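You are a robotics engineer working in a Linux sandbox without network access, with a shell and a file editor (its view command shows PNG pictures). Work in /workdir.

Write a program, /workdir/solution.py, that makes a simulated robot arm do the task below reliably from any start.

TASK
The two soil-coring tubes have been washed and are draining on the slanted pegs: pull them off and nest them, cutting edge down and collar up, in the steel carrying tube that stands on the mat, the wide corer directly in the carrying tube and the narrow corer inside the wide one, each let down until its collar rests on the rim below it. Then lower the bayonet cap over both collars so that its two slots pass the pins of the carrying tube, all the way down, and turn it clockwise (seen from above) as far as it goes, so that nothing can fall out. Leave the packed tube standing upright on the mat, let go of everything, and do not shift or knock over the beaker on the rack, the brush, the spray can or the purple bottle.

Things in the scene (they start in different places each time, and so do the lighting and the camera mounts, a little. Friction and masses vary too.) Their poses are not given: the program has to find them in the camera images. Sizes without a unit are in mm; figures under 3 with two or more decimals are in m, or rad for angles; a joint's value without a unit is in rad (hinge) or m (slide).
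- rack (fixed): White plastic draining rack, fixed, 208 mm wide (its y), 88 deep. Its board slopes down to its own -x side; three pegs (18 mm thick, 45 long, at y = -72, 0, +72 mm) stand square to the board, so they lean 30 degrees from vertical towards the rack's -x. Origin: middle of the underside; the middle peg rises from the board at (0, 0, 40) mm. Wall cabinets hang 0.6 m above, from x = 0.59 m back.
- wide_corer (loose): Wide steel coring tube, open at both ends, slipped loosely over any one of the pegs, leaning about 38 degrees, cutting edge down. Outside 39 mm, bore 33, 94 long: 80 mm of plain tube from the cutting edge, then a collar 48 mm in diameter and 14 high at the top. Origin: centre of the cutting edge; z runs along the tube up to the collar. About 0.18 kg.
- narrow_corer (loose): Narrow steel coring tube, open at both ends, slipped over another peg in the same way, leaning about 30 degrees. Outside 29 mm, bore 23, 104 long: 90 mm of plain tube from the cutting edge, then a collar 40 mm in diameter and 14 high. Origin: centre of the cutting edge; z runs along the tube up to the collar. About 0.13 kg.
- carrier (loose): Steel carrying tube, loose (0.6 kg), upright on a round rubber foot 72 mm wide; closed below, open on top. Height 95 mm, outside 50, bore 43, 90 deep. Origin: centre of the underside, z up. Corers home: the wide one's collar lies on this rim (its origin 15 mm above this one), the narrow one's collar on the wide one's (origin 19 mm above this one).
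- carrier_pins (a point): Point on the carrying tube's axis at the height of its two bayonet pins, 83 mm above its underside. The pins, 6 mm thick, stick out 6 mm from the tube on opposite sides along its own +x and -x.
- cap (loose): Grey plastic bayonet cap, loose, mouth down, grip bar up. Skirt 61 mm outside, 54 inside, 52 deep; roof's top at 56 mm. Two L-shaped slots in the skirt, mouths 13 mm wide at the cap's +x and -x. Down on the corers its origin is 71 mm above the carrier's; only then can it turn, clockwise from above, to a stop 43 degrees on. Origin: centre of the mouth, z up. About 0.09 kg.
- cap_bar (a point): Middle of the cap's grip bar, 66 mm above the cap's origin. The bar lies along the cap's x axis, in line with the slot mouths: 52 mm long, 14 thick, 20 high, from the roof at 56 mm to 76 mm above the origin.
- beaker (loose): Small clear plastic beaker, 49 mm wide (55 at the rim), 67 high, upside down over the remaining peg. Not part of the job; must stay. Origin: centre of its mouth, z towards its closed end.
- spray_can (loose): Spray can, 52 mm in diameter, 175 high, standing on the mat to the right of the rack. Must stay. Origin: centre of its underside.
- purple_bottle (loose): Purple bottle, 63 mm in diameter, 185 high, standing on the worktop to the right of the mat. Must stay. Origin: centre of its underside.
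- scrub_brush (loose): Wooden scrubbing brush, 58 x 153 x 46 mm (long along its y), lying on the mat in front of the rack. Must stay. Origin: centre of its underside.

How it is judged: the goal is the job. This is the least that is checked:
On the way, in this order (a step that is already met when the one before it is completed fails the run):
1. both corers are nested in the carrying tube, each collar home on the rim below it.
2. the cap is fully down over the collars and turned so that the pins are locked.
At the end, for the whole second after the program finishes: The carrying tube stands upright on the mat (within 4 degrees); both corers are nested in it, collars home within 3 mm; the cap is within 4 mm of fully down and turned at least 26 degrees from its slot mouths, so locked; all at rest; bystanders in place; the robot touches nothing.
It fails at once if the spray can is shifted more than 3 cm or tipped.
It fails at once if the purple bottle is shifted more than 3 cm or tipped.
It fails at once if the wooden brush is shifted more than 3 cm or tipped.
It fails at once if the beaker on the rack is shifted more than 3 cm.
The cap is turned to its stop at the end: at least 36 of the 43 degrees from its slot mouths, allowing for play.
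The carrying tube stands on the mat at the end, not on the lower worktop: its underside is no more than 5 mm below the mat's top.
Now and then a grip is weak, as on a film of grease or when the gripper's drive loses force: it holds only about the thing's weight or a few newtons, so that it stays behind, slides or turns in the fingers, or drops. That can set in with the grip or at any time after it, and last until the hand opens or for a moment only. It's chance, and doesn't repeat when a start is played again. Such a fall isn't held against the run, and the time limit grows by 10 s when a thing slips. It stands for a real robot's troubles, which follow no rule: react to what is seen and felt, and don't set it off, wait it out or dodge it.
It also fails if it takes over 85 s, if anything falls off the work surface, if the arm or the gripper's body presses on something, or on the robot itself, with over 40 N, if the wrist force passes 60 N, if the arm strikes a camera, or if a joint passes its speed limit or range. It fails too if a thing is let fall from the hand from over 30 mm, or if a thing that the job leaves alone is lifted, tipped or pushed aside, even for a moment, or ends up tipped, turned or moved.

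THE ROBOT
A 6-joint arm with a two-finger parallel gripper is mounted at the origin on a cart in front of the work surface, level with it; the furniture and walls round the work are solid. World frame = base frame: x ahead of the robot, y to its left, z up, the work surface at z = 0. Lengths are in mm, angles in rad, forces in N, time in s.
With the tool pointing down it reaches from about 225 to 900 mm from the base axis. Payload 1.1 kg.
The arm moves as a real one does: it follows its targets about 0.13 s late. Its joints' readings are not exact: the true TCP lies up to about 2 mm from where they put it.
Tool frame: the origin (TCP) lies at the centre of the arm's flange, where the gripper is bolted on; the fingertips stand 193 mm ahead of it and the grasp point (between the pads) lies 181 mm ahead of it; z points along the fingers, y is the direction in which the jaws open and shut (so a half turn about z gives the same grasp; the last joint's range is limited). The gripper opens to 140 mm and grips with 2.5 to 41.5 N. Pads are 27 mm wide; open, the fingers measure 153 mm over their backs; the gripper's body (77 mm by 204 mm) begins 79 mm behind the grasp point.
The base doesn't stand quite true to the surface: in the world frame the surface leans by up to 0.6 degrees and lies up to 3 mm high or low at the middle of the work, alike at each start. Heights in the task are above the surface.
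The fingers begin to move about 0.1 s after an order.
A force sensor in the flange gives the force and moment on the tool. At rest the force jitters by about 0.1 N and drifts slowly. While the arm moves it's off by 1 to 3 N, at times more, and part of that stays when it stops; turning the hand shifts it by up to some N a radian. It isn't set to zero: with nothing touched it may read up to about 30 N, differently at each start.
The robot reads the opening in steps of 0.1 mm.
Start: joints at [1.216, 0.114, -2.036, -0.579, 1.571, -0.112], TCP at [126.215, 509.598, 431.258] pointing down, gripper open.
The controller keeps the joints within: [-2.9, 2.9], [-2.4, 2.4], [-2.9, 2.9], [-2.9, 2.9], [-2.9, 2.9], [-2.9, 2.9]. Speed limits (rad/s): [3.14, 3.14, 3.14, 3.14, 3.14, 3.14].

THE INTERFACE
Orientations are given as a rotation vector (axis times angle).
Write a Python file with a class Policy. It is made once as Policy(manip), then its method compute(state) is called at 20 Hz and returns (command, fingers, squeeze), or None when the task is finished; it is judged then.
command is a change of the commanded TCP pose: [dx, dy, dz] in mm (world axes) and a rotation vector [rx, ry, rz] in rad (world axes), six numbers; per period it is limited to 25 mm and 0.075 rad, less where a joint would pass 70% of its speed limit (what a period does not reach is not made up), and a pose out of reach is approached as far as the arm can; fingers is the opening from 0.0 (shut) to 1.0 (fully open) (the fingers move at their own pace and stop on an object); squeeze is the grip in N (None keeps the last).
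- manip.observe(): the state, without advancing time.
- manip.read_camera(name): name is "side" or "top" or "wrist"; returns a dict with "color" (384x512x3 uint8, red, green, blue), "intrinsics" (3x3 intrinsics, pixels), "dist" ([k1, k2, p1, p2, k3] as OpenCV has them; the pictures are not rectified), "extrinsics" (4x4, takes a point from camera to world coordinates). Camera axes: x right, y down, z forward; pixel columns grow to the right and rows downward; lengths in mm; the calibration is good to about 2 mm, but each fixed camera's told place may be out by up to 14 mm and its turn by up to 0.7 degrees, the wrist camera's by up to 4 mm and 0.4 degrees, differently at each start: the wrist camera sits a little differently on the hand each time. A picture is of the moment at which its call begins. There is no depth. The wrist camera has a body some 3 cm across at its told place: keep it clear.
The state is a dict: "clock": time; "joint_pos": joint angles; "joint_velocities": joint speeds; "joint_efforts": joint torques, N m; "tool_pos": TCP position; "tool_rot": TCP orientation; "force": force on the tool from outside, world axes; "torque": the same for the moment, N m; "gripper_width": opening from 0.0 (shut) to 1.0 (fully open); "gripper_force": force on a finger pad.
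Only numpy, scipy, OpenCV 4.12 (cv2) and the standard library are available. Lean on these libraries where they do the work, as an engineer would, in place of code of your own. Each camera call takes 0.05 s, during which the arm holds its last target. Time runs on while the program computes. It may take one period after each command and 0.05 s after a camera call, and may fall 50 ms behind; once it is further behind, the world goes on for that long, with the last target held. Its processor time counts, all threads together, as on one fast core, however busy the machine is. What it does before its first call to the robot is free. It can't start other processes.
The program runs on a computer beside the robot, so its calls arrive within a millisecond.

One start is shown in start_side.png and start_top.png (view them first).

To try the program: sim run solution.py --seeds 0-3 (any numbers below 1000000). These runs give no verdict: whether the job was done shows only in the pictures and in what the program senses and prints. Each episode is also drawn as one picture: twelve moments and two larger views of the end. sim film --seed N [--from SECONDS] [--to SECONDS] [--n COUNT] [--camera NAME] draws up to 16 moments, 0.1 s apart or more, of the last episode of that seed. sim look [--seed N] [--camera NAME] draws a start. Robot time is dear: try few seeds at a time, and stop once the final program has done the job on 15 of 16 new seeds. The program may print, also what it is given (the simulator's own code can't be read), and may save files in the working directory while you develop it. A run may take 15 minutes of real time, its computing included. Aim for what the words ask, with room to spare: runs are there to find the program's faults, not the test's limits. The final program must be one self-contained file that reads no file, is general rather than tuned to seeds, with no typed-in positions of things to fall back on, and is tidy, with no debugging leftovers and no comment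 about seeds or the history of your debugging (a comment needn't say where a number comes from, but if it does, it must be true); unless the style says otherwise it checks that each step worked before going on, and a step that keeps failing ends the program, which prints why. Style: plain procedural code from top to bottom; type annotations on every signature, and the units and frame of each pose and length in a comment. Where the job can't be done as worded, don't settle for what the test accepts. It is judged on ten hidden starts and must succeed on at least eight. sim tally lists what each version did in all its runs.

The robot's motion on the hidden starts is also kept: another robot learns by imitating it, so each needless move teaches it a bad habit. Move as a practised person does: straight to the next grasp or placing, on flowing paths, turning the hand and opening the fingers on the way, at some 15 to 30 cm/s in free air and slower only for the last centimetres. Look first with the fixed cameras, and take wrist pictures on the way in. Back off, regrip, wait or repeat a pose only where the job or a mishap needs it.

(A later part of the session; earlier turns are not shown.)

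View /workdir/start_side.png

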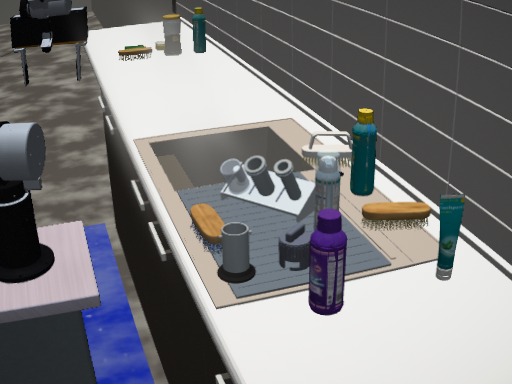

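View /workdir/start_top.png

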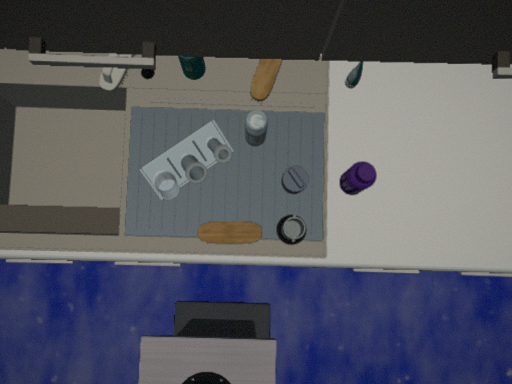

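```bash
cd /workdir; cat > solution.py <<'E'
"""Nest two soil corers in their carrying tube and lock the bayonet cap over them.

The fixed cameras find everything roughly. The wrist camera, calibrated on the finger pads, measures
each part on the way in, and then the part in the hand and its socket in one and the same picture.
Every step is a generator that yields one command per control period.

Conventions
  Units    mm, rad, s, N.
  Pose     4x4 matrix, in the world frame unless a comment says otherwise.
  Part     a part's own frame has its origin at the centre of its top face (collar, rim or
           roof) and z up its axis, so the part itself lies at negative z.
  Posture  six numbers for the hand: the grasp point (world, mm), the tilt from pointing
           straight down (rotation vector x, y; world, rad) and the yaw of the tool's x (rad).
  Edges    rows of [x, y, z, tangent x, y, z] (mm, in the frame of the thing they outline).
"""
from dataclasses import dataclass, field, replace
from functools import cache, partial
from itertools import permutations
from typing import Any, Callable, Generator, Optional, Sequence

import cv2
import numpy as np
from numpy.linalg import inv, norm
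from scipy.interpolate import CubicSpline
from scipy.spatial.transform import Rotation

Array = np.ndarray
Command = tuple[Array, float, float]
Steps = Generator[Command, None, Any]
Outline = Callable[[Array], Array]      # eye position (own frame, mm) -> the edges seen from it

# ---------------------------------------------------------------- robot and parts

PERIOD = 0.05                           # s
LAG = 4                                 # periods from a command to its showing in the state
MAX_STEP, MAX_TURN = 24.0, 0.072        # mm and rad per period
GRASP_POINT = np.array([0.0, 0.0, 181.0])       # mm, tool frame
TIP_OVERHANG = 12.0                     # mm from the grasp point on to the fingertips
PAD_HALF_WIDTH = 13.5                   # mm
FULL_OPENING = 140.0                    # mm
FINGER_ROOM = 18.0                      # mm by which the jaws stand wider than what they pass
SQUEEZE = 40.0                          # N
SPEED, TURN_SPEED = 320.0, 1.25         # peaks in free air: mm/s, rad/s
ACCELERATION, TURN_ACCELERATION = 1100.0, 5.0   # mm/s^2, rad/s^2
YAW_RANGE = 2.5                         # rad either side of the arm's bearing that joint 6 allows
HAND_BOXES = np.array([                 # low and high corners, mm, tool frame
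    [[-39, -102, 0], [39, 102, 102]],   # body
    [[-85, -22, 45], [-39, 22, 120]],   # bracket on the body
    [[55, -8, 0], [95, 32, 40]],        # wrist camera
], float)
BODY_MARGIN, FINGER_MARGIN = 25.0, 10.0         # mm of air wanted round the body; round fingers and load
TOUCH = 4.0                             # N along the axis that counts as contact
ENTRY_SPEED = 45.0                      # mm/s wherever a part could strike a rim
ATTEMPTS = 4                            # for each part
UP, ACROSS = np.array([0.0, 0.0, 1.0]), np.array([0.0, 1.0, 0.0])
STILL = np.zeros(6)
NO_OFFSET = np.zeros((1, 3))


@dataclass(frozen=True)
class Part:
    name: str
    top_radius: float                   # mm, of the collar, rim or roof
    radius: float                       # mm, outside of the tube
    bore_radius: float                  # mm
    length: float                       # mm, from the top face to the lower end
    home: float                         # mm from the carrier's rim up to the top face when packed


WIDE = Part("wide corer", 24.0, 19.5, 16.5, 94.0, 14.0)
NARROW = Part("narrow corer", 20.0, 14.5, 11.5, 104.0, 28.0)
CARRIER = Part("carrying tube", 25.0, 25.0, 21.5, 95.0, 0.0)
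CAP = Part("cap", 30.5, 30.5, 27.0, 56.0, 32.0)
MAT = 7.5                               # mm, thickness of the mat
COLLAR = 14.0                           # mm, height of either collar
COLLAR_GRIP = 12.0                      # mm of the collar between the fingertips
SLANT = np.radians(55.0)                # between the fingers and the axis of a corer picked up lying
PEG_Y = (-72.0, 0.0, 72.0)              # mm, rack frame
PEG_LENGTH = 45.0                       # mm
PEG_LEAN = np.radians(30.0)
ON_PEG = {                              # usual cutting edge x, z (mm, rack frame) and lean (rad)
    WIDE: (-4.0, 38.0, np.radians(32.0)),
    NARROW: (-2.0, 39.0, np.radians(30.0)),
}
PIN_DEPTH, PIN_REACH = 12.0, 31.0       # mm from the carrier's rim down to its pins; from its axis to their ends
BAR_THICKNESS, BAR_HEIGHT = 14.0, 20.0  # mm
LOCK_TURN = np.radians(43.0)            # from the slot mouths to the stop
OVERTURN = np.radians(7.0)              # the tube turns on its foot too easily for the stop to be felt
LOCKED = np.radians(37.0)               # a pin seen this far along its slot is at the stop


class Mishap(Exception):
    """A step went wrong in a way that another try may mend."""


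class Failure(Exception):
    """The job cannot go on."""


# ---------------------------------------------------------------- geometry

def pose(position: Sequence[float] = (0, 0, 0), rotvec: Sequence[float] = (0, 0, 0)) -> Array:
    """Pose from a position (mm) and a rotation vector (rad), both in the parent frame."""
    result = np.eye(4)
    result[:3, :3] = cv2.Rodrigues(np.array(rotvec, float))[0]
    result[:3, 3] = position
    return result


def turn(yaw: float) -> Array:
    """Pose that turns by yaw (rad) about z."""
    return pose(rotvec=(0, 0, yaw))


POINTING_DOWN = pose(rotvec=(np.pi, 0, 0)) @ pose(-GRASP_POINT)     # TCP in an upright frame at the grasp point


def apply(frame: Array, points: Any) -> Array:
    """Points (mm) given in a frame, expressed in that frame's parent."""
    return np.asarray(points, float) @ frame[:3, :3].T + frame[:3, 3]


def wrap(angle: float, period: float = 2 * np.pi) -> float:
    """The equivalent angle (rad) nearest zero."""
    return (angle + period / 2) % period - period / 2


def bearing(vector: Array) -> float:
    """Angle (rad) about z of a vector, from the x axis of its frame."""
    return float(np.arctan2(vector[1], vector[0]))


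def yaw_of(frame: Array) -> float:
    """Bearing (rad) of a pose's x axis in its parent frame."""
    return bearing(frame[:, 0])


def swing(axis: Array) -> Array:
    """Rotation vector (rad) of the shortest turn that takes +z to a unit vector."""
    across = np.array([-axis[1], axis[0], 0.0])
    return across / max(norm(across), 1e-9) * np.arctan2(norm(across), axis[2])


def hand_pose(posture: Array) -> Array:
    """World pose of the TCP for a posture."""
    return pose(posture[:3], (posture[3], posture[4], 0)) @ turn(posture[5]) @ POINTING_DOWN


def posture_of(hand: Array) -> Array:
    """Posture for a world pose of the TCP, its yaw within half a turn of the arm's bearing."""
    tilt, arm = swing(-hand[:3, 2]), bearing(hand[:, 3])
    return np.r_[apply(hand, GRASP_POINT), tilt[:2], arm + wrap(yaw_of(pose(rotvec=-tilt) @ hand) - arm)]


def along(direction: Array, amount: float) -> Array:
    """Change of posture (mm) or velocity (mm/s) purely along a world direction."""
    return np.r_[direction * amount, 0, 0, 0]


def grid(span: float, step: float, heights: Sequence[float] = (0.0,)) -> Array:
    """Offsets (mm) covering +-span in x and y, at each of the heights."""
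    ticks = np.arange(-span, span + 1e-6, step)
    return np.stack(np.meshgrid(ticks, ticks, heights), -1).reshape(-1, 3)


def turned(frame: Array, axis: Array, span: float, step: float) -> list[Array]:
    """A pose turned about an axis (its own frame) by each step within +-span (degrees)."""
    return [frame @ pose(rotvec=axis * angle) for angle in np.radians(np.arange(-span, span + 1e-6, step))]


# ---------------------------------------------------------------- outlines of the things

@cache
def ring(radius: float, z: float, count: int = 40) -> Array:
    """Edges of a circle about the z axis (mm)."""
    angle = np.linspace(0, 2 * np.pi, count, endpoint=False)
    cos, sin = np.cos(angle), np.sin(angle)
    return np.c_[radius * cos, radius * sin, np.full(count, z), -sin, cos, np.zeros(count)]


def line(start: Sequence[float], end: Sequence[float], count: int = 8) -> Array:
    """Edges of a straight line between two points (mm)."""
    run = np.subtract(end, start)
    edges = np.empty((count, 6))
    edges[:, :3], edges[:, 3:] = start + np.arange(count)[:, None] / (count - 1) * run, run / norm(run)
    return edges


def column(frame: Array, radius: float, low: float, high: float) -> Array:
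    """Points (mm, parent frame) over the surface of a cylinder about a pose's z axis."""
    heights = np.linspace(low, high, int((high - low) / 20) + 2)
    return apply(frame, np.vstack([ring(radius, z, 14)[:, :3] for z in heights] + [[0, 0, high]]))


def flanks(radius: float, low: float, high: float, eye: Array, count: int = 8) -> Array:
    """The two silhouette lines of a cylinder about z (mm), if the eye is beside it."""
    distance = norm(eye[:2])
    if distance < 1.2 * radius:
        return np.zeros((0, 6))
    angles = bearing(eye) + np.array([1, -1]) * np.arccos(radius / distance)
    return np.vstack([line((x, y, low), (x, y, high), count)
                      for x, y in zip(radius * np.cos(angles), radius * np.sin(angles))])


def facing(edges: Array, eye: Array) -> Array:
    """Which points on a cylinder about z are on the eye's side of it."""
    return ((eye[:2] - edges[:, :2]) * edges[:, :2]).sum(1) > 0


def through(edges: Array, eye: Array, radius: float, z: float) -> Array:
    """Which points the eye (mm, same frame) sees through a disc about z at that height."""
    share = (z - edges[:, 2]) / (eye[2] - edges[:, 2])
    crossing = edges[:, :2] + share[:, None] * (eye[:2] - edges[:, :2])
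    return (share > 0) & (share < 1) & (norm(crossing, axis=1) < radius)


def collar_outline(corer: Part, eye: Array) -> Array:
    """Top face of a collar; on the eye's side it ends at a small chamfer."""
    near, far = ring(corer.top_radius - 0.5, 0), ring(corer.top_radius - 0.1, -0.7)
    seen = facing(near, eye)
    if eye[2] < 0.2 * norm(eye):
        return near[seen]
    return np.vstack([near[seen], far[~seen], ring(corer.bore_radius + 0.05, 0)])


def corer_outline(corer: Part, eye: Array) -> Array:
    """Collar, flanks and cutting edge, the last also as seen down the bore."""
    end, inside = ring(corer.radius, 1.5 - corer.length), ring(corer.bore_radius - 0.3, -corer.length)
    tube = np.vstack([end[facing(end, eye)], flanks(corer.radius, 6 - corer.length, -COLLAR - 6, eye)])
    hidden = through(tube, eye, corer.top_radius + 1, -COLLAR) | through(tube, eye, corer.top_radius + 1, 0)
    edges = [collar_outline(corer, eye), tube[~hidden], inside[through(inside, eye, corer.bore_radius - 1, 0)]]
    if eye[2] < norm(eye[:2]):
        edges.append(flanks(corer.top_radius, 2 - COLLAR, -2, eye, 4))
    return np.vstack(edges)


def carrier_outline(empty: bool, eye: Array) -> Array:
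    """Foot and flanks of the carrying tube, and as much of its rim as the corers leave in view."""
    foot, rim = ring(35.4, -CARRIER.length, 30), ring(CARRIER.radius - 0.4, 0, 50)
    low = np.vstack([foot[facing(foot, eye)], flanks(CARRIER.radius, -60, -20, eye, 6)])
    low = low[~through(low, eye, CARRIER.radius + 1, 0)]
    return np.vstack([low, rim, ring(CARRIER.bore_radius, 0, 50)] if empty else [low, rim[facing(rim, eye)]])


def pin_outline(eye: Array) -> Array:
    """Sides and ends of the two bayonet pins, in the carrier's frame."""
    pin = np.vstack([line((26.5, y, -PIN_DEPTH), (PIN_REACH - 1, y, -PIN_DEPTH), 4) for y in (-3, 3)]
                    + [line((PIN_REACH, -1.5, 1 - PIN_DEPTH), (PIN_REACH, 1.5, 1 - PIN_DEPTH), 3)])
    pins = np.vstack([pin, pin * [-1, -1, 1, 1, 1, 1]])
    return pins[~(through(pins, eye, CARRIER.radius, 0) | through(pins, eye, WIDE.top_radius, COLLAR))]


def cap_outline(eye: Array) -> Array:
    """Roof, mouth and grip bar of the cap; the bar's edges are rounded."""
    roof, mouth = ring(CAP.radius - 0.8, 0), ring(CAP.radius, -CAP.length)
    behind_bar = (np.abs((roof[:, :2] + (eye[:2] - roof[:, :2]) * 15 / max(eye[2], 1))) < [28, 10]).all(1)
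    half = BAR_THICKNESS / 2
    heights = [3.0 if eye[1] * side > 3 * half else BAR_HEIGHT - 4 for side in (-1, 1)]
    bar = [line((-19, side * half, z), (19, side * half, z), 12) for side, z in zip((-1, 1), heights)]
    return np.vstack([roof[~behind_bar], mouth[facing(mouth, eye) & (np.abs(mouth[:, 1]) > 8)], *bar])


def rack_outline(eye: Array) -> Array:
    """Border and drain slots of the sloping board, in the rack's frame."""
    strokes = [((x, -104), (x, 104), 36) for x in (-44, 44)]
    strokes += [((-40, y), (40, y), 18) for y in (-104, 104)]
    strokes += [((-24, y), (24, y), 10) for y in (-38, -34, 34, 38)]
    slope = np.tan(PEG_LEAN)
    return np.vstack([line((*a, 40 + slope * a[0]), (*b, 40 + slope * b[0]), n) for a, b, n in strokes])


def pad_outline(opening: float, eye: Array) -> Array:
    """Border of the two black finger pads in the tool frame, for an opening in mm."""
    edges = []
    for side, face in ((1, -0.1), (-1, 0.7)):
        inner, outer = side * (opening / 2 + face), side * (opening / 2 + 2.6)
        edges += [line((-10.5, inner, 191.4), (8, inner, 191.4)), line((-13.5, inner, 140), (-13.5, inner, 187)),
                  line((-10.5, outer, 136.4), (8, outer, 136.4)), line((11.1, outer, 140), (11.1, outer, 187))]
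    return np.vstack(edges)


def outline_of(part: Part) -> Outline:
    """Outline of a loose corer or of the cap."""
    return cap_outline if part is CAP else partial(corer_outline, part)


# ---------------------------------------------------------------- pictures

@dataclass
class View:
    image: Array                        # rectified colour picture
    grain: Array                        # per pixel: edge direction as (cos 2a, sin 2a) times its clarity
    hidden: Array                       # per pixel: 1 where the scene cannot be seen
    intrinsics: Array                   # pixels
    eye: Array                          # camera pose, in the frame that things are sought in
    hand: Array                         # world pose of the TCP when the picture was taken


def rectify(shot: dict, hand: Array) -> View:
    """View of a camera shot, with the lens distortion taken out; hand is the TCP's world pose."""
    border = 24                         # pixels
    height, width = shot["color"].shape[:2]
    intrinsics = np.array(shot["intrinsics"], float)
    intrinsics[:2, 2] += border
    columns, rows = cv2.initUndistortRectifyMap(
        np.array(shot["intrinsics"], float), np.array(shot["dist"], float), None, intrinsics,
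        (width + 2 * border, height + 2 * border), cv2.CV_32FC1)
    image = cv2.remap(shot["color"], columns, rows, cv2.INTER_LINEAR, borderMode=cv2.BORDER_REPLICATE)
    image = cv2.GaussianBlur(image.astype(np.float32), (0, 0), 0.6)
    outside = (columns < 2) | (columns > width - 3) | (rows < 2) | (rows > height - 3)
    shade = cv2.log(image + 15)
    dx, dy = cv2.Sobel(shade, -1, 1, 0, scale=1 / 8), cv2.Sobel(shade, -1, 0, 1, scale=1 / 8)
    xx, yy, xy = (cv2.transform(part, np.full((1, 3), 1 / 3)) for part in (dx * dx, dy * dy, dx * dy))
    total = xx + yy + 0.016 ** 2
    grain = cv2.merge([(xx - yy) / total, 2 * xy / total])
    return View(image, grain, outside.astype(np.uint8), intrinsics, np.array(shot["extrinsics"], float), hand)


def project(view: View, points: Array) -> Array:
    """Pixels of points (mm) given in the view's frame."""
    rays = apply(inv(view.eye), points) @ view.intrinsics.T
    return rays[..., :2] / np.maximum(rays[..., 2:], 1.0)


def sample(picture: Array, pixels: Array, outside: float = 0.0) -> Array:
    """Values of a picture at a two-dimensional array of pixel positions."""
    if pixels.size == 0:
        return np.zeros(pixels.shape[:2] + picture.shape[2:])
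    return cv2.remap(picture, pixels.astype(np.float32), None, cv2.INTER_LINEAR, borderValue=outside)


def covered(view: View, solids: Sequence[Array]) -> View:
    """The view with convex solids, given by points (mm, the view's frame), marked as hiding the scene."""
    hidden = view.hidden.copy()
    for points in solids:
        cv2.fillConvexPoly(hidden, cv2.convexHull(project(view, points).round().astype(np.int32)), 1)
    return replace(view, hidden=hidden)


def from_hand(view: View) -> View:
    """The same view with the tool frame as its frame, for things that move with the hand."""
    return replace(view, eye=inv(view.hand) @ view.eye)


def trace(view: View, outline: Outline, frame: Array) -> tuple[Array, Array, Array]:
    """Points (mm, own frame), pixels and pixel normals of an outline at a pose in the view's frame."""
    edges = outline(apply(inv(frame), view.eye[:3, 3]))
    pixels, ahead = project(view, apply(frame, np.stack([edges[:, :3], edges[:, :3] + 0.1 * edges[:, 3:]])))
    run = ahead - pixels
    return edges[:, :3], pixels, run[:, ::-1] * [1, -1] / (norm(run, axis=1, keepdims=True) + 1e-9)


def doubled(normals: Array) -> Array:
    """Unit normals as (cos 2a, sin 2a), which is the same for either sense of an edge."""
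    return np.column_stack([normals[:, 0] ** 2 - normals[:, 1] ** 2, 2 * normals[:, 0] * normals[:, 1]])


def votes(view: View, outline: Outline, frame: Array, offsets: Array) -> tuple[Array, Array]:
    """Per offset (mm, the view's frame) and outline point: how well the picture's edge matches, and if it is seen."""
    points, _, normals = trace(view, outline, frame)
    pixels = project(view, apply(frame, points) + offsets[:, None])
    seen = sample(view.hidden, pixels, 1) == 0
    return (sample(view.grain, pixels) * doubled(normals)).sum(2) * seen, seen


def agreement(view: View, outline: Outline, frame: Array) -> float:
    """How well (0 to 1) the picture bears out an outline at a pose in the view's frame."""
    match, seen = votes(view, outline, frame, NO_OFFSET)
    return float(match.sum() / max(seen.sum(), 0.4 * seen.size, 1))


def locate(views: Sequence[View], outline: Outline, guesses: Sequence[Array], offsets: Array = NO_OFFSET) -> Array:
    """Of the guessed poses, each moved by each offset (mm; all in the views' frame), the one best borne out."""
    evidence = np.zeros((len(guesses), len(offsets)))
    for row, guess in zip(evidence, guesses):
        for view in views:
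            match, seen = votes(view, outline, guess, offsets)
            row += (match - 0.25 * seen).sum(1)
    guess, offset = np.unravel_index(evidence.argmax(), evidence.shape)
    return pose(offsets[offset]) @ guesses[guess]


def nearest_edges(view: View, pixels: Array, normals: Array, reach: float) -> tuple[Array, Array]:
    """Distance (pixels) along each normal to the likeliest edge within reach, and a weight for it."""
    steps = np.arange(-reach - 1.5, reach + 1.51, 0.5)
    profile = sample(view.image, pixels[:, None] + steps[:, None] * normals[:, None])
    slope = norm(profile[:, 4:] - profile[:, :-4], axis=2)
    before, peak, after = slope[:, :-2], slope[:, 1:-1], slope[:, 2:]
    steps = steps[3:-3]
    merit = ((peak >= before) & (peak > after)) * np.sqrt(peak) * np.exp(-0.5 * (steps / reach) ** 2)
    best = np.arange(len(pixels)), merit.argmax(1)
    bend = np.minimum(before[best] - 2 * peak[best] + after[best], -1e-6)
    distance = steps[best[1]] + np.clip(0.25 * (before[best] - after[best]) / bend, -0.25, 0.25)
    seen = sample(view.hidden, pixels[None], 1)[0] == 0
    return distance, np.clip((peak[best] - 3) / 12, 0, 1) * (merit[best] > 0) * seen


def fit(views: Sequence[View], outline: Outline, guess: Array, doubt: Sequence[float]) -> Array:
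    """Pose (the views' frame) that lays an outline on the pictures' edges, by robust Gauss-Newton.

    doubt is how far the guess may be out: mm along, then degrees about, the thing's own axes.
    """
    scale = np.r_[doubt[:3], np.radians(doubt[3:])]
    change = np.zeros(6)                # in units of the doubt
    nudges = [pose(row[:3], row[3:]) for row in np.eye(6) * 1e-4]
    for reach in (4.0, 3.0, 2.0, 2.0, 1.5):     # pixels
        frame = guess @ pose(*np.split(change * scale, 2))
        rows, targets = [np.eye(6)], [-change]
        for view in views:
            points, pixels, normals = trace(view, outline, frame)
            distance, weight = nearest_edges(view, pixels, normals, reach)
            weight = np.sqrt(weight / (1 + (2.5 * distance / reach) ** 2))
            moved = project(view, np.stack([apply(frame @ nudge, points) for nudge in nudges]))
            rows.append(((moved - pixels) * normals).sum(2).T / 1e-4 * scale * weight[:, None])
            targets.append(distance * weight)
        change += np.linalg.lstsq(np.vstack(rows), np.concatenate(targets), rcond=None)[0]
    return guess @ pose(*np.split(change * scale, 2))


# ---------------------------------------------------------------- finding things with the fixed cameras

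PLAN_STEP = 2.5                         # mm per cell of a plan view
PLAN = np.stack(np.meshgrid(            # cell centres (mm, world) over the work surface within reach
    np.arange(280.0, 720.0, PLAN_STEP), np.arange(-500.0, 400.0, PLAN_STEP), indexing="ij"), -1)
CAP_LAYERS = {                          # level edges by height (mm, world)
    MAT + CAP.length: ring(CAP.radius, 0),
    MAT + CAP.length + 15: np.vstack([line((-22, y, 0), (22, y, 0), 16) for y in (-7, 7)]),
}


@dataclass
class Scene:
    poses: dict[Part, Array]            # world pose of each part
    bystanders: list[Array]             # points on things that must stay (mm, world)
    top: View                           # the first view from above
    measured: set[Part] = field(default_factory=set)    # parts that the wrist camera has measured
    pin_views: list[View] = field(default_factory=list)


def plan_pixels(view: View, z: float) -> Array:
    """Pixel of each cell of the plan at height z (mm, world)."""
    to_camera = inv(view.eye)[:3]
    homography = view.intrinsics @ np.c_[to_camera[:, :2], to_camera[:, 2] * z + to_camera[:, 3]]
    return cv2.perspectiveTransform(PLAN, homography)


def scan(view: View, layers: dict[float, Array], yaws: Sequence[float], free: Array) -> tuple[Array, float]:
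    """Best world pose (at z = 0) and score, over free cells and yaws (degrees), for level edges at heights (mm)."""
    fields = {z: cv2.split(sample(view.grain, plan_pixels(view, z))) for z in layers}
    best, best_score = np.eye(4), 0.0
    for yaw in np.radians(yaws):
        scores = np.zeros(PLAN.shape[:2], np.float32)
        for z, edges in layers.items():
            normals = trace(view, lambda eye: edges, pose((*PLAN.mean((0, 1)), 0), (0, 0, yaw)))[2]
            cells = (apply(turn(yaw), edges[:, :3])[:, :2] / PLAN_STEP).round().astype(int)
            half = np.abs(cells).max()
            for channel, weights in zip(fields[z], doubled(normals).T):
                kernel = np.zeros((2 * half + 1, 2 * half + 1), np.float32)
                np.add.at(kernel, tuple((cells + half).T), weights)
                scores += cv2.filter2D(channel, -1, kernel, borderType=cv2.BORDER_CONSTANT)
        scores *= free / sum(len(edges) for edges in layers.values())
        if scores.max() > best_score:
            cell = np.unravel_index(scores.argmax(), scores.shape)
            best, best_score = pose((*PLAN[cell], 0), (0, 0, yaw)), float(scores.max())
    return best, best_score


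def away_from(frame: Array, distance: float) -> Array:
    """The cells of the plan further than a distance (mm) from a world pose."""
    return norm(PLAN - frame[:2, 3], axis=2) > distance


def on_peg(rack: Array, corer: Part, y: float) -> Array:
    """World pose of a corer on the peg at y (mm, rack frame), given the rack's world pose."""
    x, z, lean = ON_PEG[corer]
    return rack @ pose((x, y, z), (0, -lean, 0)) @ pose((0, 0, corer.length))


def peg_order(top: View, side: View, rack: Array) -> tuple[float, ...]:
    """y (mm, rack frame) of the pegs with the wide corer, the narrow corer and the beaker; rack is a world pose."""
    from_side = locate([side], rack_outline, [rack], grid(36, 3) @ side.eye[:3, :3].T)
    from_side = fit([side], rack_outline, from_side, (3, 3, 3, 0.5, 0.5, 2))
    score = {(corer, y): sum(agreement(view, outline_of(corer),
                                       locate([view], outline_of(corer), [on_peg(seen, corer, y)], grid(4, 1)))
                             for view, seen in ((top, rack), (side, from_side)))
             for corer in (WIDE, NARROW) for y in PEG_Y}
    return max(permutations(PEG_Y), key=lambda order: score[WIDE, order[0]] + score[NARROW, order[1]])


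def survey(top: View, side: View) -> Scene:
    """Find everything roughly, the most distinct things first so that they can be ruled out for the rest."""
    def find(name: str, layers: dict[float, Array], yaws: Sequence[float], cells: Array) -> Array:
        found, score = scan(top, layers, yaws, cells)
        if score < 0.25:
            raise Failure(f"the top camera does not show the {name}")
        return found

    def colours(z: float, cells: int) -> Sequence[Array]:
        return cv2.split(cv2.blur(sample(top.image, plan_pixels(top, z)), (cells, cells)))

    mat = pose((0, 0, MAT))
    red, green, blue = colours(100, 21)
    purple = np.minimum(red, blue) - green
    bottle = find("purple bottle", {0: ring(31.5, 0), 130: ring(31.5, 0), 185: ring(20, 0)}, [0],
                  purple > 0.7 * purple.max())
    free = away_from(bottle, 65)
    carrier = mat @ find(CARRIER.name, {
        MAT: ring(36, 0), MAT + CARRIER.length: np.vstack([ring(25, 0), ring(21.5, 0)])}, [0], free)
    free &= away_from(carrier, 60)
    rack = mat @ find("rack", {MAT + 40: rack_outline(UP)}, range(-88, 90, 4), free)
    rack = fit([top], rack_outline, rack, (4, 4, 0, 0, 0, 3))
    free &= (np.abs((PLAN - rack[:2, 3]) @ rack[:2, :2] - [-15, 0]) > [80, 125]).any(2)
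    blue = colours(170, 9)[2]
    can = mat @ find("spray can", {MAT: ring(26, 0), 140: ring(26, 0), 178: ring(22, 0)}, [0],
                     free & (blue > 1.15 * cv2.medianBlur(blue.astype(np.uint8), 61)))
    cap = mat @ find(CAP.name, CAP_LAYERS, range(-90, 90, 12), free & away_from(can, 55))
    red, green, blue = colours(MAT + 46, 3)
    wood = ((red - blue) / (red + blue + 1))[::4, ::4]
    brushes = PLAN[::4, ::4][wood > (np.median(wood) + wood.max()) / 2]

    wide_y, narrow_y, beaker_y = peg_order(top, side, rack)
    poses = {WIDE: on_peg(rack, WIDE, wide_y), NARROW: on_peg(rack, NARROW, narrow_y),
             CARRIER: carrier @ pose((0, 0, CARRIER.length)), CAP: cap @ pose((0, 0, CAP.length))}
    bystanders = [column(bottle, 31.5, 0, 150), column(bottle, 21, 150, 185), column(can, 26, 0, 175),
                  np.c_[brushes, np.full(len(brushes), MAT + 46)], apply(rack, rack_outline(UP)[::4, :3]),
                  column(rack @ pose((0, beaker_y, 40), (0, -PEG_LEAN - 0.1, 0)), 29, 0, 70)]
    return Scene(poses, bystanders, top)


def shift_scene(scene: Scene, offset: Array) -> None:
    """Move the top camera and all it found by an offset (mm, world), which takes out that camera's own error."""
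    scene.poses = {part: pose(offset) @ frame for part, frame in scene.poses.items()}
    scene.bystanders = [points + offset for points in scene.bystanders]
    scene.top.eye = pose(offset) @ scene.top.eye


def find_fallen(scene: Scene, part: Part, top: View) -> Array:
    """World pose of a dropped part, sought where a new view from above differs from the first."""
    top = replace(top, eye=scene.top.eye)
    change = norm(top.image * np.median(scene.top.image / (top.image + 1)) - scene.top.image, axis=2)
    change = cv2.blur(sample(change, plan_pixels(top, MAT + 30)), (13, 13))
    free = (change > 1.6 * np.median(change)) & away_from(scene.poses[CARRIER], 50)
    if part is CAP:
        found, score = scan(top, CAP_LAYERS, range(-90, 90, 12), free)
        options = [(score, found @ pose((0, 0, MAT + CAP.length)))]
    else:
        half = part.length / 2
        lying = [line((3 - half, y, 0), (half - COLLAR - 2, y, 0), 24) for y in (-part.radius, part.radius)]
        lying += [line((half - COLLAR + 2, y, 0), (half - 2, y, 0), 8) for y in (-part.top_radius, part.top_radius)]
        lying += [line((x, -r, 0), (x, r, 0), 12) for x, r in ((-half, part.radius - 3), (half, part.top_radius - 3))]
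        found, score = scan(top, {MAT + part.radius: np.vstack(lying)}, range(0, 360, 6), free)
        droop = (part.top_radius - part.radius) / (part.length - COLLAR)        # rad
        options = [(score, found @ pose((half, 0, MAT + part.top_radius), (0, np.pi / 2 - droop, 0)))]
        found, score = scan(top, {MAT + part.length: collar_outline(part, UP)}, [0], free)
        options.append((score - 0.1, found @ pose((0, 0, MAT + part.length))))
    before = locate([top], outline_of(part), [scene.poses[part]], grid(6, 1.5))
    score, found = max(options + [(agreement(top, outline_of(part), before) - 0.05, before)], key=lambda entry: entry[0])
    if score < 0.3:
        raise Failure(f"the {part.name} has fallen where it cannot be seen or picked up")
    return found


# ---------------------------------------------------------------- the robot and its motion

@dataclass
class Robot:
    manip: Any
    state: dict
    posture: Array                      # as last commanded
    clock: float                        # s, time of the last command
    velocity: Array = field(default_factory=lambda: STILL)          # of the posture, per s
    opening: float = FULL_OPENING       # mm, as commanded
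    grip_width: Optional[float] = None  # mm between the pads while something is held
    held: Array = field(default_factory=lambda: np.eye(4))          # pose of what is held, tool frame
    camera_fix: Array = field(default_factory=lambda: np.eye(4))    # tool frame: told to true camera pose


def measured_hand(state: dict) -> Array:
    """World pose of the TCP as the joints report it."""
    return pose(state["tool_pos"], state["tool_rot"])


def jaw_gap(state: dict) -> float:
    """Measured opening of the fingers (mm)."""
    return state["gripper_width"] * FULL_OPENING


def command(robot: Robot, posture: Array) -> Steps:
    """Spend one period going to a posture, and make sure that the load is still in the hand."""
    old, new = hand_pose(robot.posture), hand_pose(posture)
    spin = Rotation.from_matrix(new[:3, :3] @ old[:3, :3].T).as_rotvec()
    robot.posture, robot.clock = posture, robot.state["clock"]
    yield np.r_[new[:3, 3] - old[:3, 3], spin], robot.opening / FULL_OPENING, SQUEEZE
    if robot.grip_width is not None and jaw_gap(robot.state) < robot.grip_width - 6:
        robot.opening, robot.grip_width = robot.grip_width + FINGER_ROOM, None
        raise Mishap("it slipped out of the fingers")


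def pause(robot: Robot, seconds: float) -> Steps:
    """Hold the posture."""
    robot.velocity = STILL
    for _ in range(round(seconds / PERIOD)):
        yield from command(robot, robot.posture)


def route(robot: Robot, waypoints: Sequence[Array], arrival: Array) -> CubicSpline:
    """Quickest smooth path in time (s) from the present motion through postures, ending at a velocity."""
    knots = np.vstack([robot.posture, *waypoints])
    legs = np.diff(knots, axis=0)
    times = np.r_[0, np.cumsum(np.maximum(norm(legs[:, :3], axis=1) / SPEED,
                                          norm(legs[:, 3:], axis=1) / TURN_SPEED) + PERIOD)]
    for stretch in 1.1 ** np.arange(18):
        path = CubicSpline(times * stretch, knots, bc_type=((1, robot.velocity), (1, arrival)))
        rates, surges = path(np.linspace(0, path.x[-1], 20)[1:], 1), path(path.x, 2)
        if (norm(rates[:, :3], axis=1).max() <= SPEED and norm(rates[:, 3:], axis=1).max() <= TURN_SPEED
                and norm(surges[:, :3], axis=1).max() <= ACCELERATION
                and norm(surges[:, 3:], axis=1).max() <= TURN_ACCELERATION):
            break
    return path


def follow(robot: Robot, path: CubicSpline, short_by: float = 0.0) -> Steps:
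    """Run along a path, or only until its end is short_by (mm) away, making up time spent on pictures."""
    time, end = 0.0, path.x[-1]
    going_on = path(end, 1)             # the last step may run past the end at the arrival velocity
    while time < end - 1e-6 and norm(robot.posture[:3] - path(end)[:3]) >= short_by:
        lapse = np.clip(robot.state["clock"] - robot.clock, PERIOD, 2 * PERIOD)
        while True:
            target = path(min(time + lapse, end)) + going_on * max(time + lapse - end, 0)
            if (norm(hand_pose(target)[:3, 3] - hand_pose(robot.posture)[:3, 3]) <= MAX_STEP
                    and norm(target[3:] - robot.posture[3:]) <= MAX_TURN):
                break
            lapse *= 0.9
        time += lapse
        robot.velocity = path(min(time, end), 1)
        yield from command(robot, target)


def glide(robot: Robot, goal: Array, arrival: Array = STILL) -> Steps:
    """Go straight on to a posture, arriving at a velocity."""
    yield from follow(robot, route(robot, [goal], arrival))


def obstacles(scene: Scene, ignore: Sequence[Part]) -> Array:
    """Points (mm, world) on everything but the parts named."""
    parts = [column(frame, part.top_radius, -part.length, BAR_HEIGHT if part is CAP else 0)
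             for part, frame in scene.poses.items() if part not in ignore]
    return np.vstack(scene.bystanders + parts)


def crowding(postures: Sequence[Array], points: Array, opening: float, load: Optional[Array] = None) -> float:
    """By how much (mm) the hand's margins are cut at the worst of the postures.

    points are obstacles (mm, world), opening is in mm, load are points of the thing held (mm, tool frame).
    """
    reach = opening / 2 + 8
    boxes = [*HAND_BOXES, np.array([[-15, -reach, 102], [15, reach, GRASP_POINT[2] + TIP_OVERHANG]])]
    if load is not None:
        boxes.append(np.array([load.min(0), load.max(0)]))
    boxes = np.array(boxes)
    margins = np.where(np.arange(len(boxes)) < len(HAND_BOXES), BODY_MARGIN, FINGER_MARGIN)
    local = np.vstack([apply(inv(hand_pose(posture)), points) for posture in postures])
    local = local[((local > boxes.min((0, 1)) - BODY_MARGIN) & (local < boxes.max((0, 1)) + FINGER_MARGIN)).all(1)]
    outside = np.maximum(boxes[:, 0] - local[:, None], local[:, None] - boxes[:, 1])
    gaps = norm(np.maximum(outside, 0), axis=2) + np.minimum(outside.max(2), 0)
    return float((margins - gaps).max(initial=0.0))


def strain(posture: Array) -> float:
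    """Cost of a posture (as mm of crowding) for the last joint's range and for a wrist leaning low towards the base."""
    arm = bearing(posture)
    towards_base = posture[3] * np.sin(arm) - posture[4] * np.cos(arm)      # rad
    twist = abs(posture[5] - arm)
    return twist + 500 * (twist > YAW_RANGE - 0.4 * norm(posture[3:5])) + 200 * max(towards_base - 0.7, 0)


def clear_route(robot: Robot, goal: Array, arrival: Array, points: Array, load: Optional[Array] = None) -> CubicSpline:
    """The most direct path to a posture that keeps clear of obstacle points (mm, world); load as for crowding."""
    direct = route(robot, [goal], arrival)
    middle = direct(direct.x[-1] / 2)
    inward = np.r_[-middle[:2] / norm(middle[:2]), 0]
    opening = robot.grip_width or robot.opening
    allowed = crowding([robot.posture, goal], points, opening, load) + 1
    tried = []
    for rise, dodge in ((0, 0), (20, 0), (15, 35), (50, 0), (50, 45), (90, 0)):     # mm
        path = route(robot, [middle + along(UP, rise) + along(inward, dodge), goal], arrival) if rise else direct
        tried.append((crowding(path(np.linspace(0, path.x[-1], 20)), points, opening, load), path))
        if tried[-1][0] <= allowed:
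            break
    return min(tried, key=lambda entry: entry[0])[1]


def glance(robot: Robot) -> View:
    """Take a wrist picture, with the camera's pose corrected and the fingers masked."""
    state = robot.manip.observe()
    hand, half = measured_hand(state), jaw_gap(state) / 2
    shot = robot.manip.read_camera("wrist")
    robot.state = robot.manip.observe()
    view = rectify(shot, hand)
    view.eye = hand @ robot.camera_fix @ inv(hand) @ view.eye
    fingers = [[(x, side * (half + y), z) for x in (-15, 15) for y, z in ((-1, 194), (8, 194), (-1, 95), (16, 95))]
               for side in (-1, 1)]
    return covered(view, [apply(hand, corners) for corners in fingers])


def calibrate_wrist_camera(robot: Robot) -> None:
    """Find how the camera really sits on the hand, from where it sees the finger pads."""
    view = from_hand(rectify(robot.manip.read_camera("wrist"), measured_hand(robot.state)))
    outline = partial(pad_outline, jaw_gap(robot.state))
    points, pixels, normals = trace(view, outline, np.eye(4))
    centres = project(view, points * [0, 1, 0] + [0, 0, 164])
    outward = 2.5 * normals * np.sign(((pixels - centres) * normals).sum(1, keepdims=True))
    offsets = grid(6, 1, (-4, -2, 0, 2, 4))
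    pixels = project(view, points + offsets[:, None])
    shade = np.log(view.image.mean(2) + 10)
    darker_inside = np.minimum(sample(shade, pixels + outward) - sample(shade, pixels - outward), 0.4).mean(1)
    robot.camera_fix = inv(fit([view], outline, pose(offsets[darker_inside.argmax()]), (2, 2, 2, 0.05, 0.05, 0.2)))


def close_on(robot: Robot, width: float) -> Steps:
    """Shut the fingers and check that they stop at the width (mm) expected."""
    robot.opening = 0.0
    yield from pause(robot, 0.2)
    for _ in range(20):
        before = jaw_gap(robot.state)
        yield from pause(robot, PERIOD)
        if before - jaw_gap(robot.state) < 0.25:
            break
    if abs(jaw_gap(robot.state) - width) > 4:
        robot.opening = max(width, jaw_gap(robot.state)) + FINGER_ROOM
        raise Mishap(f"the fingers closed to {jaw_gap(robot.state):.0f} mm instead of {width:.0f}")
    robot.grip_width = jaw_gap(robot.state)


def let_go(robot: Robot) -> Steps:
    """Open the fingers just clear of what they hold."""
    robot.opening, robot.grip_width = jaw_gap(robot.state) + FINGER_ROOM, None
    for _ in range(12):
        yield from pause(robot, PERIOD)
        if jaw_gap(robot.state) > robot.opening - 0.8 * FINGER_ROOM:
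            break


# ---------------------------------------------------------------- measuring with the wrist camera

def is_lying(frame: Array) -> bool:
    """Whether a part at this world pose is on its side."""
    return frame[2, 2] < 0.5


def home_pose(scene: Scene, part: Part) -> Array:
    """World pose of a part when it is packed (the cap: before it is turned)."""
    return scene.poses[CARRIER] @ pose((0, 0, part.home))


def is_home(scene: Scene, part: Part) -> bool:
    """Whether a part was last seen down in its place, rather than caught on a rim or a pin."""
    error = (scene.poses[part] - home_pose(scene, part))[:3, 3]
    return norm(error[:2]) < 8 and abs(error[2]) < 6


def measure(scene: Scene, part: Part, views: Sequence[View], span: float) -> None:
    """Measure a corer or the cap where it waits to be picked up, searching span (mm) round its last pose."""
    outline, guess, offsets = outline_of(part), scene.poses[part], grid(span, max(span / 20, 1))
    if part is CAP:
        guess = locate(views[-1:], outline, [guess], offsets)
        found = fit(views, outline, locate(views[-1:], outline, turned(guess, UP, 15, 3)), (3, 3, 1, 0, 0, 4))
    elif is_lying(guess):
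        guess = locate(views[-1:], outline, turned(guess, UP @ guess[:3, :3], 9, 3), offsets)
        found = fit(views, outline, guess, (2, 3, 3, 3, 2, 0))
    else:
        guess = locate(views[-1:], partial(collar_outline, part), [guess], offsets)
        found = fit(views, outline, locate(views[-1:], outline, turned(guess, ACROSS, 12, 1.5)), (3, 3, 3, 2, 2, 0))
    if agreement(views[-1], outline, found) < 0.45:
        raise Mishap("the wrist camera does not show it where it should be")
    if not scene.measured:
        shift_scene(scene, (found - scene.poses[part])[:3, 3] * [1, 1, 0])
    scene.poses[part] = found
    scene.measured.add(part)


def measure_held(robot: Robot, part: Part, view: View) -> View:
    """Measure the part in the hand, which may have slid or swung between the pads; returns the view past it."""
    outline, inside = outline_of(part), [from_hand(view)]
    jaws = ACROSS @ robot.held[:3, :3]
    slides = np.array([(x, 0, z) for x in np.arange(-6, 6.1, 1.0) for z in range(-4, 11, 2)], float)
    guess = locate(inside, outline, turned(robot.held, jaws, 4, 1), grid(2, 1))
    if agreement(inside[0], outline, guess) < 0.7:
        guess = locate(inside, outline, [guess] + turned(robot.held, jaws, 39, 3), slides)
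        guess = locate(inside, outline, turned(guess, jaws, 3, 1), grid(2, 1))
    robot.held = fit(inside, outline, guess, (2, 2, 1, 1.5, 1.5, 3 if part is CAP else 0))
    frame = view.hand @ robot.held
    return covered(view, [column(frame, part.radius + 2, -part.length - 1, 0),
                          column(frame, part.top_radius + 2, -COLLAR - 1, BAR_HEIGHT if part is CAP else 0)])


def measure_socket(scene: Scene, socket: Part, view: View) -> bool:
    """Measure the carrying tube, or the collar of a corer in it, if it is in sight; returns whether it is."""
    empty = not is_home(scene, WIDE)
    outline = partial(carrier_outline, empty) if socket is CARRIER else partial(collar_outline, socket)
    known = socket in scene.measured
    guess = locate([view], outline, [scene.poses[socket]], grid(5 if known else 14, 1))
    found = fit([view], outline, guess, (1.5, 1.5, 0.3 if known else 1, 0, 0, 0))
    if agreement(view, outline, found) < 0.55:
        return False
    scene.poses[socket] = found
    scene.measured.add(socket)
    return True


def measure_pins(scene: Scene) -> None:
    """Turn the carrying tube's pose so that its x axis runs along the pins."""
    guess = locate(scene.pin_views, pin_outline, turned(scene.poses[CARRIER], UP, 90, 3), grid(1, 1))
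    pins = fit(scene.pin_views, pin_outline, guess, (0.3, 0.3, 0.3, 0, 0, 4))
    scene.poses[CARRIER] = pose(scene.poses[CARRIER][:3, 3]) @ turn(yaw_of(pins))


def measure_on_carrier(scene: Scene, part: Part, view: View) -> bool:
    """Look for a part on the carrying tube, home or caught higher up; returns whether it is there."""
    home = home_pose(scene, part)
    if part is CAP:
        outline, guesses, lifts = cap_outline, turned(home, UP, 90, 6), (0, 15)
    else:
        outline, guesses, lifts = partial(collar_outline, part), [home], (0, 10, 25, 40, 55, 70, 80)
    guess = locate([view], outline, guesses, grid(6, 1.5, lifts))
    found = fit([view], outline, guess, (2, 2, 1, 0, 0, 4 if part is CAP else 0))
    if agreement(view, outline, found) < 0.5:
        return False
    scene.poses[part] = found
    return True


def pin_travel(view: View, cap: Array) -> float:
    """How far (rad) a pin stands along its slot in the cap at a world pose: the pin's end shows as a bright spot."""
    travels = np.radians(np.arange(-4.0, 52.0))
    eye = bearing(apply(inv(cap), view.eye[:3, 3]))
    mouth = eye - wrap(eye - LOCK_TURN / 2, np.pi) - LOCK_TURN / 2
    spot = np.array([(PIN_REACH - 0.5, y, z - CAP.home - PIN_DEPTH) for y in (-2, -1, 0, 1, 2) for z in (1, 2, 3, 4)])
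    pixels = project(view, np.stack([apply(cap @ turn(mouth + travel), spot) for travel in travels]))
    return float(travels[sample(view.image, pixels).mean((1, 2)).argmax()])


# ---------------------------------------------------------------- picking up

def grips(part: Part, frame: Array) -> list[tuple[Array, float, float]]:
    """Ways to hold a part at a world pose: TCP pose in the part's frame, width (mm) and cost (as mm of crowding)."""
    def in_line(spin: float, height: float) -> Array:
        return pose((0, 0, height), (0, 0, np.radians(spin))) @ POINTING_DOWN

    if part is CAP:
        return ([(in_line(spin, TIP_OVERHANG + 3), BAR_THICKNESS, 0.0) for spin in (0, 180)]
                + [(in_line(spin, -3), 2 * CAP.radius, 9.0) for spin in range(0, 360, 15)])
    if not is_lying(frame):
        return [(in_line(spin, TIP_OVERHANG - COLLAR_GRIP), 2 * part.top_radius, 0.0) for spin in range(0, 360, 15)]
    corner = TIP_OVERHANG * np.cos(SLANT) + PAD_HALF_WIDTH * np.sin(SLANT)      # mm past the grasp point
    slanted = turn(bearing(frame[2, :3])) @ pose((0, 0, corner - COLLAR), (0, SLANT, 0))
    return [(slanted @ in_line(spin, 0), 2 * part.top_radius, 0.0) for spin in (0, 180)]


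def turn_so_far(scene: Scene, cap: Array) -> float:
    """Clockwise angle (rad) from the pins to the slot mouths of the cap at a world pose."""
    return wrap(yaw_of(scene.poses[CARRIER]) - yaw_of(cap), np.pi)


def choose_grip(robot: Robot, scene: Scene, part: Part) -> tuple[Array, float]:
    """The grip (TCP pose in the part's frame) and width (mm) that leave the most room for the least turning."""
    frame = scene.poses[part]
    points, bystanders = obstacles(scene, [part]), obstacles(scene, list(scene.poses))
    options = []
    for grip, width, cost in grips(part, frame):
        postures = [posture_of(frame @ grip @ pose((0, 0, -back))) for back in (0, 40)]
        cut = crowding(postures, points, width + FINGER_ROOM)
        cost += 2 * abs(postures[0][5] - robot.posture[5])
        if part is CAP:
            seated = home_pose(scene, CAP)
            aligned = postures[0][5] + turn_so_far(scene, frame)
            locking = [np.r_[apply(seated @ grip, GRASP_POINT), 0, 0, aligned - share * (LOCK_TURN + OVERTURN)]
                       for share in (0, 0.5, 1)]
            cut = max(cut, crowding(locking, bystanders, width + FINGER_ROOM))
            postures += locking
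        options.append((cut + cost + max(map(strain, postures)), cut, grip, width))
    _, cut, grip, width = min(options, key=lambda option: option[0])
    if cut > BODY_MARGIN:
        raise Failure(f"there is no room for the hand round the {part.name}")
    return grip, width


def pick(robot: Robot, scene: Scene, part: Part) -> Steps:
    """Fly in along the tool's axis, measuring the part on the way, and take hold of it."""
    def stand_off(distance: float, speed: float) -> tuple[Array, Array]:
        hand = scene.poses[part] @ grip
        return posture_of(hand @ pose((0, 0, -distance))), along(hand[:3, 2], speed)

    grip, width = choose_grip(robot, scene, part)
    robot.opening = width + FINGER_ROOM
    first = not scene.measured
    if norm((robot.posture - stand_off(45, 0)[0])[:3]) > 35 or abs(robot.posture[5] - stand_off(0, 0)[0][5]) > 0.3:
        yield from follow(robot, clear_route(robot, *stand_off(120 if first else 85, 130), obstacles(scene, [])))
    views = [glance(robot)]
    measure(scene, part, views, 36 if first else 14)
    yield from glide(robot, *stand_off(32, 90))
    views.append(glance(robot))
    measure(scene, part, views, 3)
    yield from glide(robot, *stand_off(0, 0))
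    yield from close_on(robot, width)
    robot.held = inv(measured_hand(robot.state)) @ scene.poses[part]


def lift(robot: Robot, scene: Scene, part: Part) -> Steps:
    """Draw the part along its axis off its peg, or straight up from wherever else it is."""
    frame = scene.poses[part]
    direction, distance = frame[:3, 2], PEG_LENGTH + 6
    if is_lying(frame):
        direction, distance = UP, part.length
    elif norm((frame - scene.poses[CARRIER])[:2, 3]) < CARRIER.radius:
        distance = home_pose(scene, NARROW)[2, 3] + part.length + 10 - frame[2, 3]
    elif part is CAP:
        distance = 65.0
    yield from glide(robot, robot.posture + along(direction, distance), along(direction, 170))


# ---------------------------------------------------------------- putting in

def presenting(robot: Robot, part: Part, target: Array, yaw: float) -> Array:
    """Posture that holds the part upright with its lower end at a target (mm, world), the hand at a yaw (rad)."""
    hand = turn(yaw) @ POINTING_DOWN
    hand = pose(rotvec=-swing((hand @ robot.held)[:3, 2])) @ hand
    return posture_of(pose(target - lower_end(robot, part, hand)) @ hand)


def lower_end(robot: Robot, part: Part, hand: Array) -> Array:
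    """Centre (mm, world) of the lower end of the part in the hand, for a world pose of the TCP."""
    return apply(hand @ robot.held, (0, 0, -part.length))


def lower(robot: Robot, part: Part, target: Array, yaw: float, entered: float, home: float) -> Steps:
    """Steer the part's lower end over a target and let it down until it is stopped; returns by how much it is short.

    target (mm, world) lies where the part can first strike a rim; entered and home are the heights
    (mm, world) of its lower end when it is safely in and when it is seated; yaw (rad) is the hand's.
    """
    height = lower_end(robot, part, hand_pose(robot.posture))[2]
    speed, trim, trail, forces = ENTRY_SPEED, np.zeros(2), [], []
    waited = pressed = 0                # periods
    while pressed < 4 and height > home - 6:
        end = lower_end(robot, part, measured_hand(robot.state))
        forces.append(robot.state["force"][2])
        push = forces[-1] - np.median(forces[:8])
        pressed = pressed + 1 if push > TOUCH else 0
        if pressed and end[2] < home + 3:
            break
        if len(trail) >= LAG and end[2] > entered - 30 and not pressed:
            trim += 0.25 * (np.clip(trail[-LAG] - end[:2], -2, 2) - trim)       # the servo's own offset
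        wanted = min(ENTRY_SPEED if end[2] > entered + 5 else 130.0, 18 + 5 * max(height - home - 1, 0))
        if target[2] < height < target[2] + 4 and norm(end[:2] - target[:2]) > 1.2 and waited < 10:
            wanted, waited = 0.0, waited + 1
        speed = 0.0 if pressed else min(wanted, speed + 600 * PERIOD)
        height = end[2] - 3 if pressed else height - speed * PERIOD
        goal = presenting(robot, part, np.r_[target[:2] + trim, height], yaw)
        step = goal - robot.posture
        step[[0, 1, 3, 4, 5]] /= max(norm(step[:2]) / 2.0, norm(step[3:]) / 0.02, 1)
        trail.append(lower_end(robot, part, hand_pose(robot.posture + step))[:2])
        yield from command(robot, robot.posture + step)
    stopped = lower_end(robot, part, measured_hand(robot.state))[2]
    robot.velocity = STILL
    yield from command(robot, robot.posture + along(UP, stopped - 0.5 - height))
    return stopped - home


def put_in(robot: Robot, scene: Scene, part: Part) -> Steps:
    """Carry the part in the hand to the carrying tube and let it down home."""
    socket = WIDE if part is NARROW else CARRIER
    strike = COLLAR if part is CAP else 0.0             # mm over the socket's top face: the first close fit
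    entry = -PIN_DEPTH if part is CAP else -8.0         # mm, likewise: safely in
    seat = part.home - socket.home - part.length        # mm, likewise: the lower end at home

    def over_socket(height: float) -> Array:
        return scene.poses[socket][:3, 3] + height * UP

    def hand_yaw() -> float:
        if part is CAP:
            return robot.posture[5] + turn_so_far(scene, hand_pose(robot.posture) @ robot.held)
        return free_yaw

    def above(height: float, speed: float) -> tuple[Array, Array]:
        return presenting(robot, part, over_socket(strike + height), hand_yaw()), along(UP, -speed)

    def yaw_cost(yaw: float) -> float:
        seated = presenting(robot, part, over_socket(seat), yaw)
        return crowding([seated], points, robot.grip_width + FINGER_ROOM) + strain(seated) + 2 * abs(yaw - robot.posture[5])

    def look() -> None:
        measure_socket(scene, socket, measure_held(robot, part, glance(robot)))

    measure_held(robot, part, glance(robot))
    points = obstacles(scene, [part, WIDE, CARRIER])
    free_yaw = min(robot.posture[5] + np.radians(np.arange(-180, 180, 15)), key=yaw_cost)
    load = column(robot.held, part.top_radius, -part.length, 0)
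    yield from follow(robot, clear_route(robot, *above(38, 60), obstacles(scene, [part]), load), 40)
    look()
    yield from glide(robot, *above(38, 60))
    for aside in ((0, 0), (0, 0), (2, 0), (-2, 0), (0, 2), (0, -2)):        # mm, world
        yield from glide(robot, *above(22, ENTRY_SPEED))
        look()
        short = yield from lower(robot, part, over_socket(strike) + [*aside, 0], hand_yaw(),
                                 over_socket(entry)[2], over_socket(seat)[2])
        if short < (5 if part is CAP else 12):
            scene.poses[part] = measured_hand(robot.state) @ robot.held
            return
        print(f"{part.name}: stopped {short:.0f} mm short of home, lining up again")
        yield from glide(robot, robot.posture + along(UP, above(32, 0)[0][2] - robot.posture[2]))
    raise Failure(f"the {part.name} does not go in")


def lock(robot: Robot, scene: Scene) -> Steps:
    """Turn the seated cap clockwise about its own axis, a little beyond the angle of the stop."""
    cap = hand_pose(robot.posture) @ robot.held
    centre = pose(cap[:3, 3])
    start = inv(centre) @ hand_pose(robot.posture)
    angle = LOCK_TURN + OVERTURN - turn_so_far(scene, cap)
    sweep = CubicSpline([0, 1], [0, angle], bc_type="clamped")
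    for share in np.linspace(0, 1, round(1.5 * angle / PERIOD) + 3)[1:]:
        yield from command(robot, posture_of(centre @ turn(-float(sweep(share))) @ start))
    yield from pause(robot, 2 * PERIOD)


# ---------------------------------------------------------------- checking and recovering

def release_corer(robot: Robot, scene: Scene, corer: Part) -> Steps:
    """Let go, and see on the way up that the collar lies where it should."""
    yield from let_go(robot)
    away = -hand_pose(robot.posture)[:3, 2]
    yield from glide(robot, robot.posture + along(away, 60), along(away, 180))
    view = glance(robot)
    if not (measure_on_carrier(scene, corer, view) and is_home(scene, corer)):
        raise Mishap("its collar is not home")
    measure_socket(scene, CARRIER, view)
    scene.pin_views.append(view)


def release_cap(robot: Robot, scene: Scene) -> Steps:
    """Let go, draw back to where a slot can be seen, and check that its pin is at the stop."""
    cap = hand_pose(robot.posture) @ robot.held
    yield from let_go(robot)
    to_pin = wrap(yaw_of(cap) + LOCK_TURN - robot.posture[5], np.pi)
    if abs(robot.posture[5] + to_pin - bearing(robot.posture)) > YAW_RANGE:
        to_pin -= np.pi * np.sign(to_pin)
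    yaw = robot.posture[5] + to_pin - np.clip(to_pin, -0.6, 0.6)
    back = np.array([np.cos(yaw), np.sin(yaw), 0.0])
    vantage = np.r_[cap[:3, 3] + 40 * back + 65 * UP, 0.3 * np.cross(UP, back)[:2], yaw]
    yield from glide(robot, robot.posture + along(UP, 25), along(UP, 150))
    yield from glide(robot, vantage)
    yield from pause(robot, 2 * PERIOD)
    view = glance(robot)
    if not (measure_on_carrier(scene, CAP, view) and is_home(scene, CAP)):
        raise Mishap("it is not fully down")
    travel = pin_travel(view, scene.poses[CAP])
    scene.poses[CARRIER] = pose(scene.poses[CARRIER][:3, 3]) @ turn(yaw_of(scene.poses[CAP]) + travel)
    if travel < LOCKED:
        raise Mishap(f"it has turned only {np.degrees(travel):.0f} degrees")


def find_again(robot: Robot, scene: Scene, part: Part) -> Steps:
    """After a mishap, draw back and find the part: under the hand if it is there, otherwise from above."""
    away = -hand_pose(robot.posture)[:3, 2]
    near = min(norm(robot.posture[:3] - frame[:3, 3]) for frame in (scene.poses[part], home_pose(scene, part)))
    yield from glide(robot, robot.posture + 0.12 * robot.velocity + along(away, np.clip(65 - near, 5, 65)))
    yield from pause(robot, 0.3)
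    view = glance(robot)
    if measure_on_carrier(scene, part, view):
        return
    try:
        measure(scene, part, [view], 10 if scene.measured else 45)
        return
    except Mishap:
        pass
    side = bearing(robot.posture) + 0.3
    side = max(side, max(bearing(frame[:, 3]) for frame in scene.poses.values()) + 0.5)
    aside = np.r_[420 * np.cos(side), 420 * np.sin(side), 260, 0, 0, side]
    yield from follow(robot, clear_route(robot, aside, STILL, obstacles(scene, [part])))
    yield from pause(robot, 0.3)
    scene.poses[part] = find_fallen(scene, part, rectify(robot.manip.read_camera("top"), view.hand))


# ---------------------------------------------------------------- the job

def pack(robot: Robot, scene: Scene, part: Part) -> Steps:
    """Bring one part home in or on the carrying tube, trying again after a mishap."""
    for _ in range(ATTEMPTS):
        try:
            if part is not CAP and is_home(scene, part):
                scene.pin_views.append(glance(robot))
                return
            yield from pick(robot, scene, part)
            if not is_home(scene, part):
                yield from lift(robot, scene, part)
                yield from put_in(robot, scene, part)
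            if part is CAP:
                yield from lock(robot, scene)
                yield from release_cap(robot, scene)
            else:
                yield from release_corer(robot, scene, part)
            return
        except Mishap as reason:
            print(f"{part.name}: {reason}")
            yield from find_again(robot, scene, part)
    raise Failure(f"the {part.name} could not be packed in {ATTEMPTS} attempts")


def job(robot: Robot) -> Steps:
    """The whole task, from the first look to letting go."""
    hand = measured_hand(robot.state)
    scene = survey(*(rectify(robot.manip.read_camera(name), hand) for name in ("top", "side")))
    calibrate_wrist_camera(robot)
    yield from pack(robot, scene, WIDE)
    yield from pack(robot, scene, NARROW)
    measure_pins(scene)
    yield from pack(robot, scene, CAP)


class Policy:
    def __init__(self, manip: Any) -> None:
        cv2.setNumThreads(1)
        state = manip.observe()
        self.robot = Robot(manip, state, posture_of(measured_hand(state)), state["clock"])
        self.steps = job(self.robot)

    def compute(self, state: dict) -> Optional[Command]:
        self.robot.state = state
        try:
            return next(self.steps, None)
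        except Failure as reason:
            print(f"stopped: {reason}")
            return None
E
python3 - <<'E'
s=open('an.py').read()
s=s.replace("S.agreement(v,lambda _:e,r,np.zeros((1,3)))[0]","S.agreement(v,lambda _:e,r)").replace("l[1]=='survey'","l[1] in('survey','peg_order')")
s=s.replace("l[3][:3,3])-[70,70])","l[3][:3,3]-[0,0,25])-[70,70])").replace("[::-1,::-1].copy()\n","""
                for tr,col in ((l[4],(0,0,255)),):
                    for k in (0,np.pi):
                        u=S.project(v,S.apply(l[3]@S.turn(tr+k),np.array([[30.5,0,-41.5]])))[0];cv2.circle(im,tuple(((u-c+.5)*2.7).astype(int).tolist()),2,col,-1)
                im=im[::-1,::-1].copy()
""").replace("cv2.putText(im,str(seed)","cv2.putText(im,'%d  %.0f'%(seed,np.degrees(l[4]))")
open('an.py','w').write(s)
s=open('hook.py').read()
s=s[:s.index('_job=job')]+'''_job=job; _pt=pin_travel
def pin_travel(v,cap):
    r=_pt(v,cap);_log('inspect',_ids[id(v.image)],v.eye,cap,r);print('pin %.0f'%np.degrees(r));return r
def job(robot):
    yield from _job(robot)
    print('DONE at %.1f'%robot.state['clock'])
_cg=choose_grip
def choose_grip(r,sc,p):
    g,w=_cg(r,sc,p);P=[posture_of(sc.poses[p]@g@pose((0,0,-b))) for b in (0,40)]
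    _log('grip',p.name,w,np.degrees(P[0][5]),crowding(P,obstacles(sc,[p]),w+18));return g,w
'''
open('hook.py','w').write(s)
s=open('sv.py').read().replace(",np.degrees(S.yaw_of(sc.rack)).round(1))",")").replace("bystanders[:3]","bystanders[:4]")
open('sv.py','w').write(s)
E
python3 sv.py && bash go.sh 1-4; python3 an.py insp 1 2 3 4
```

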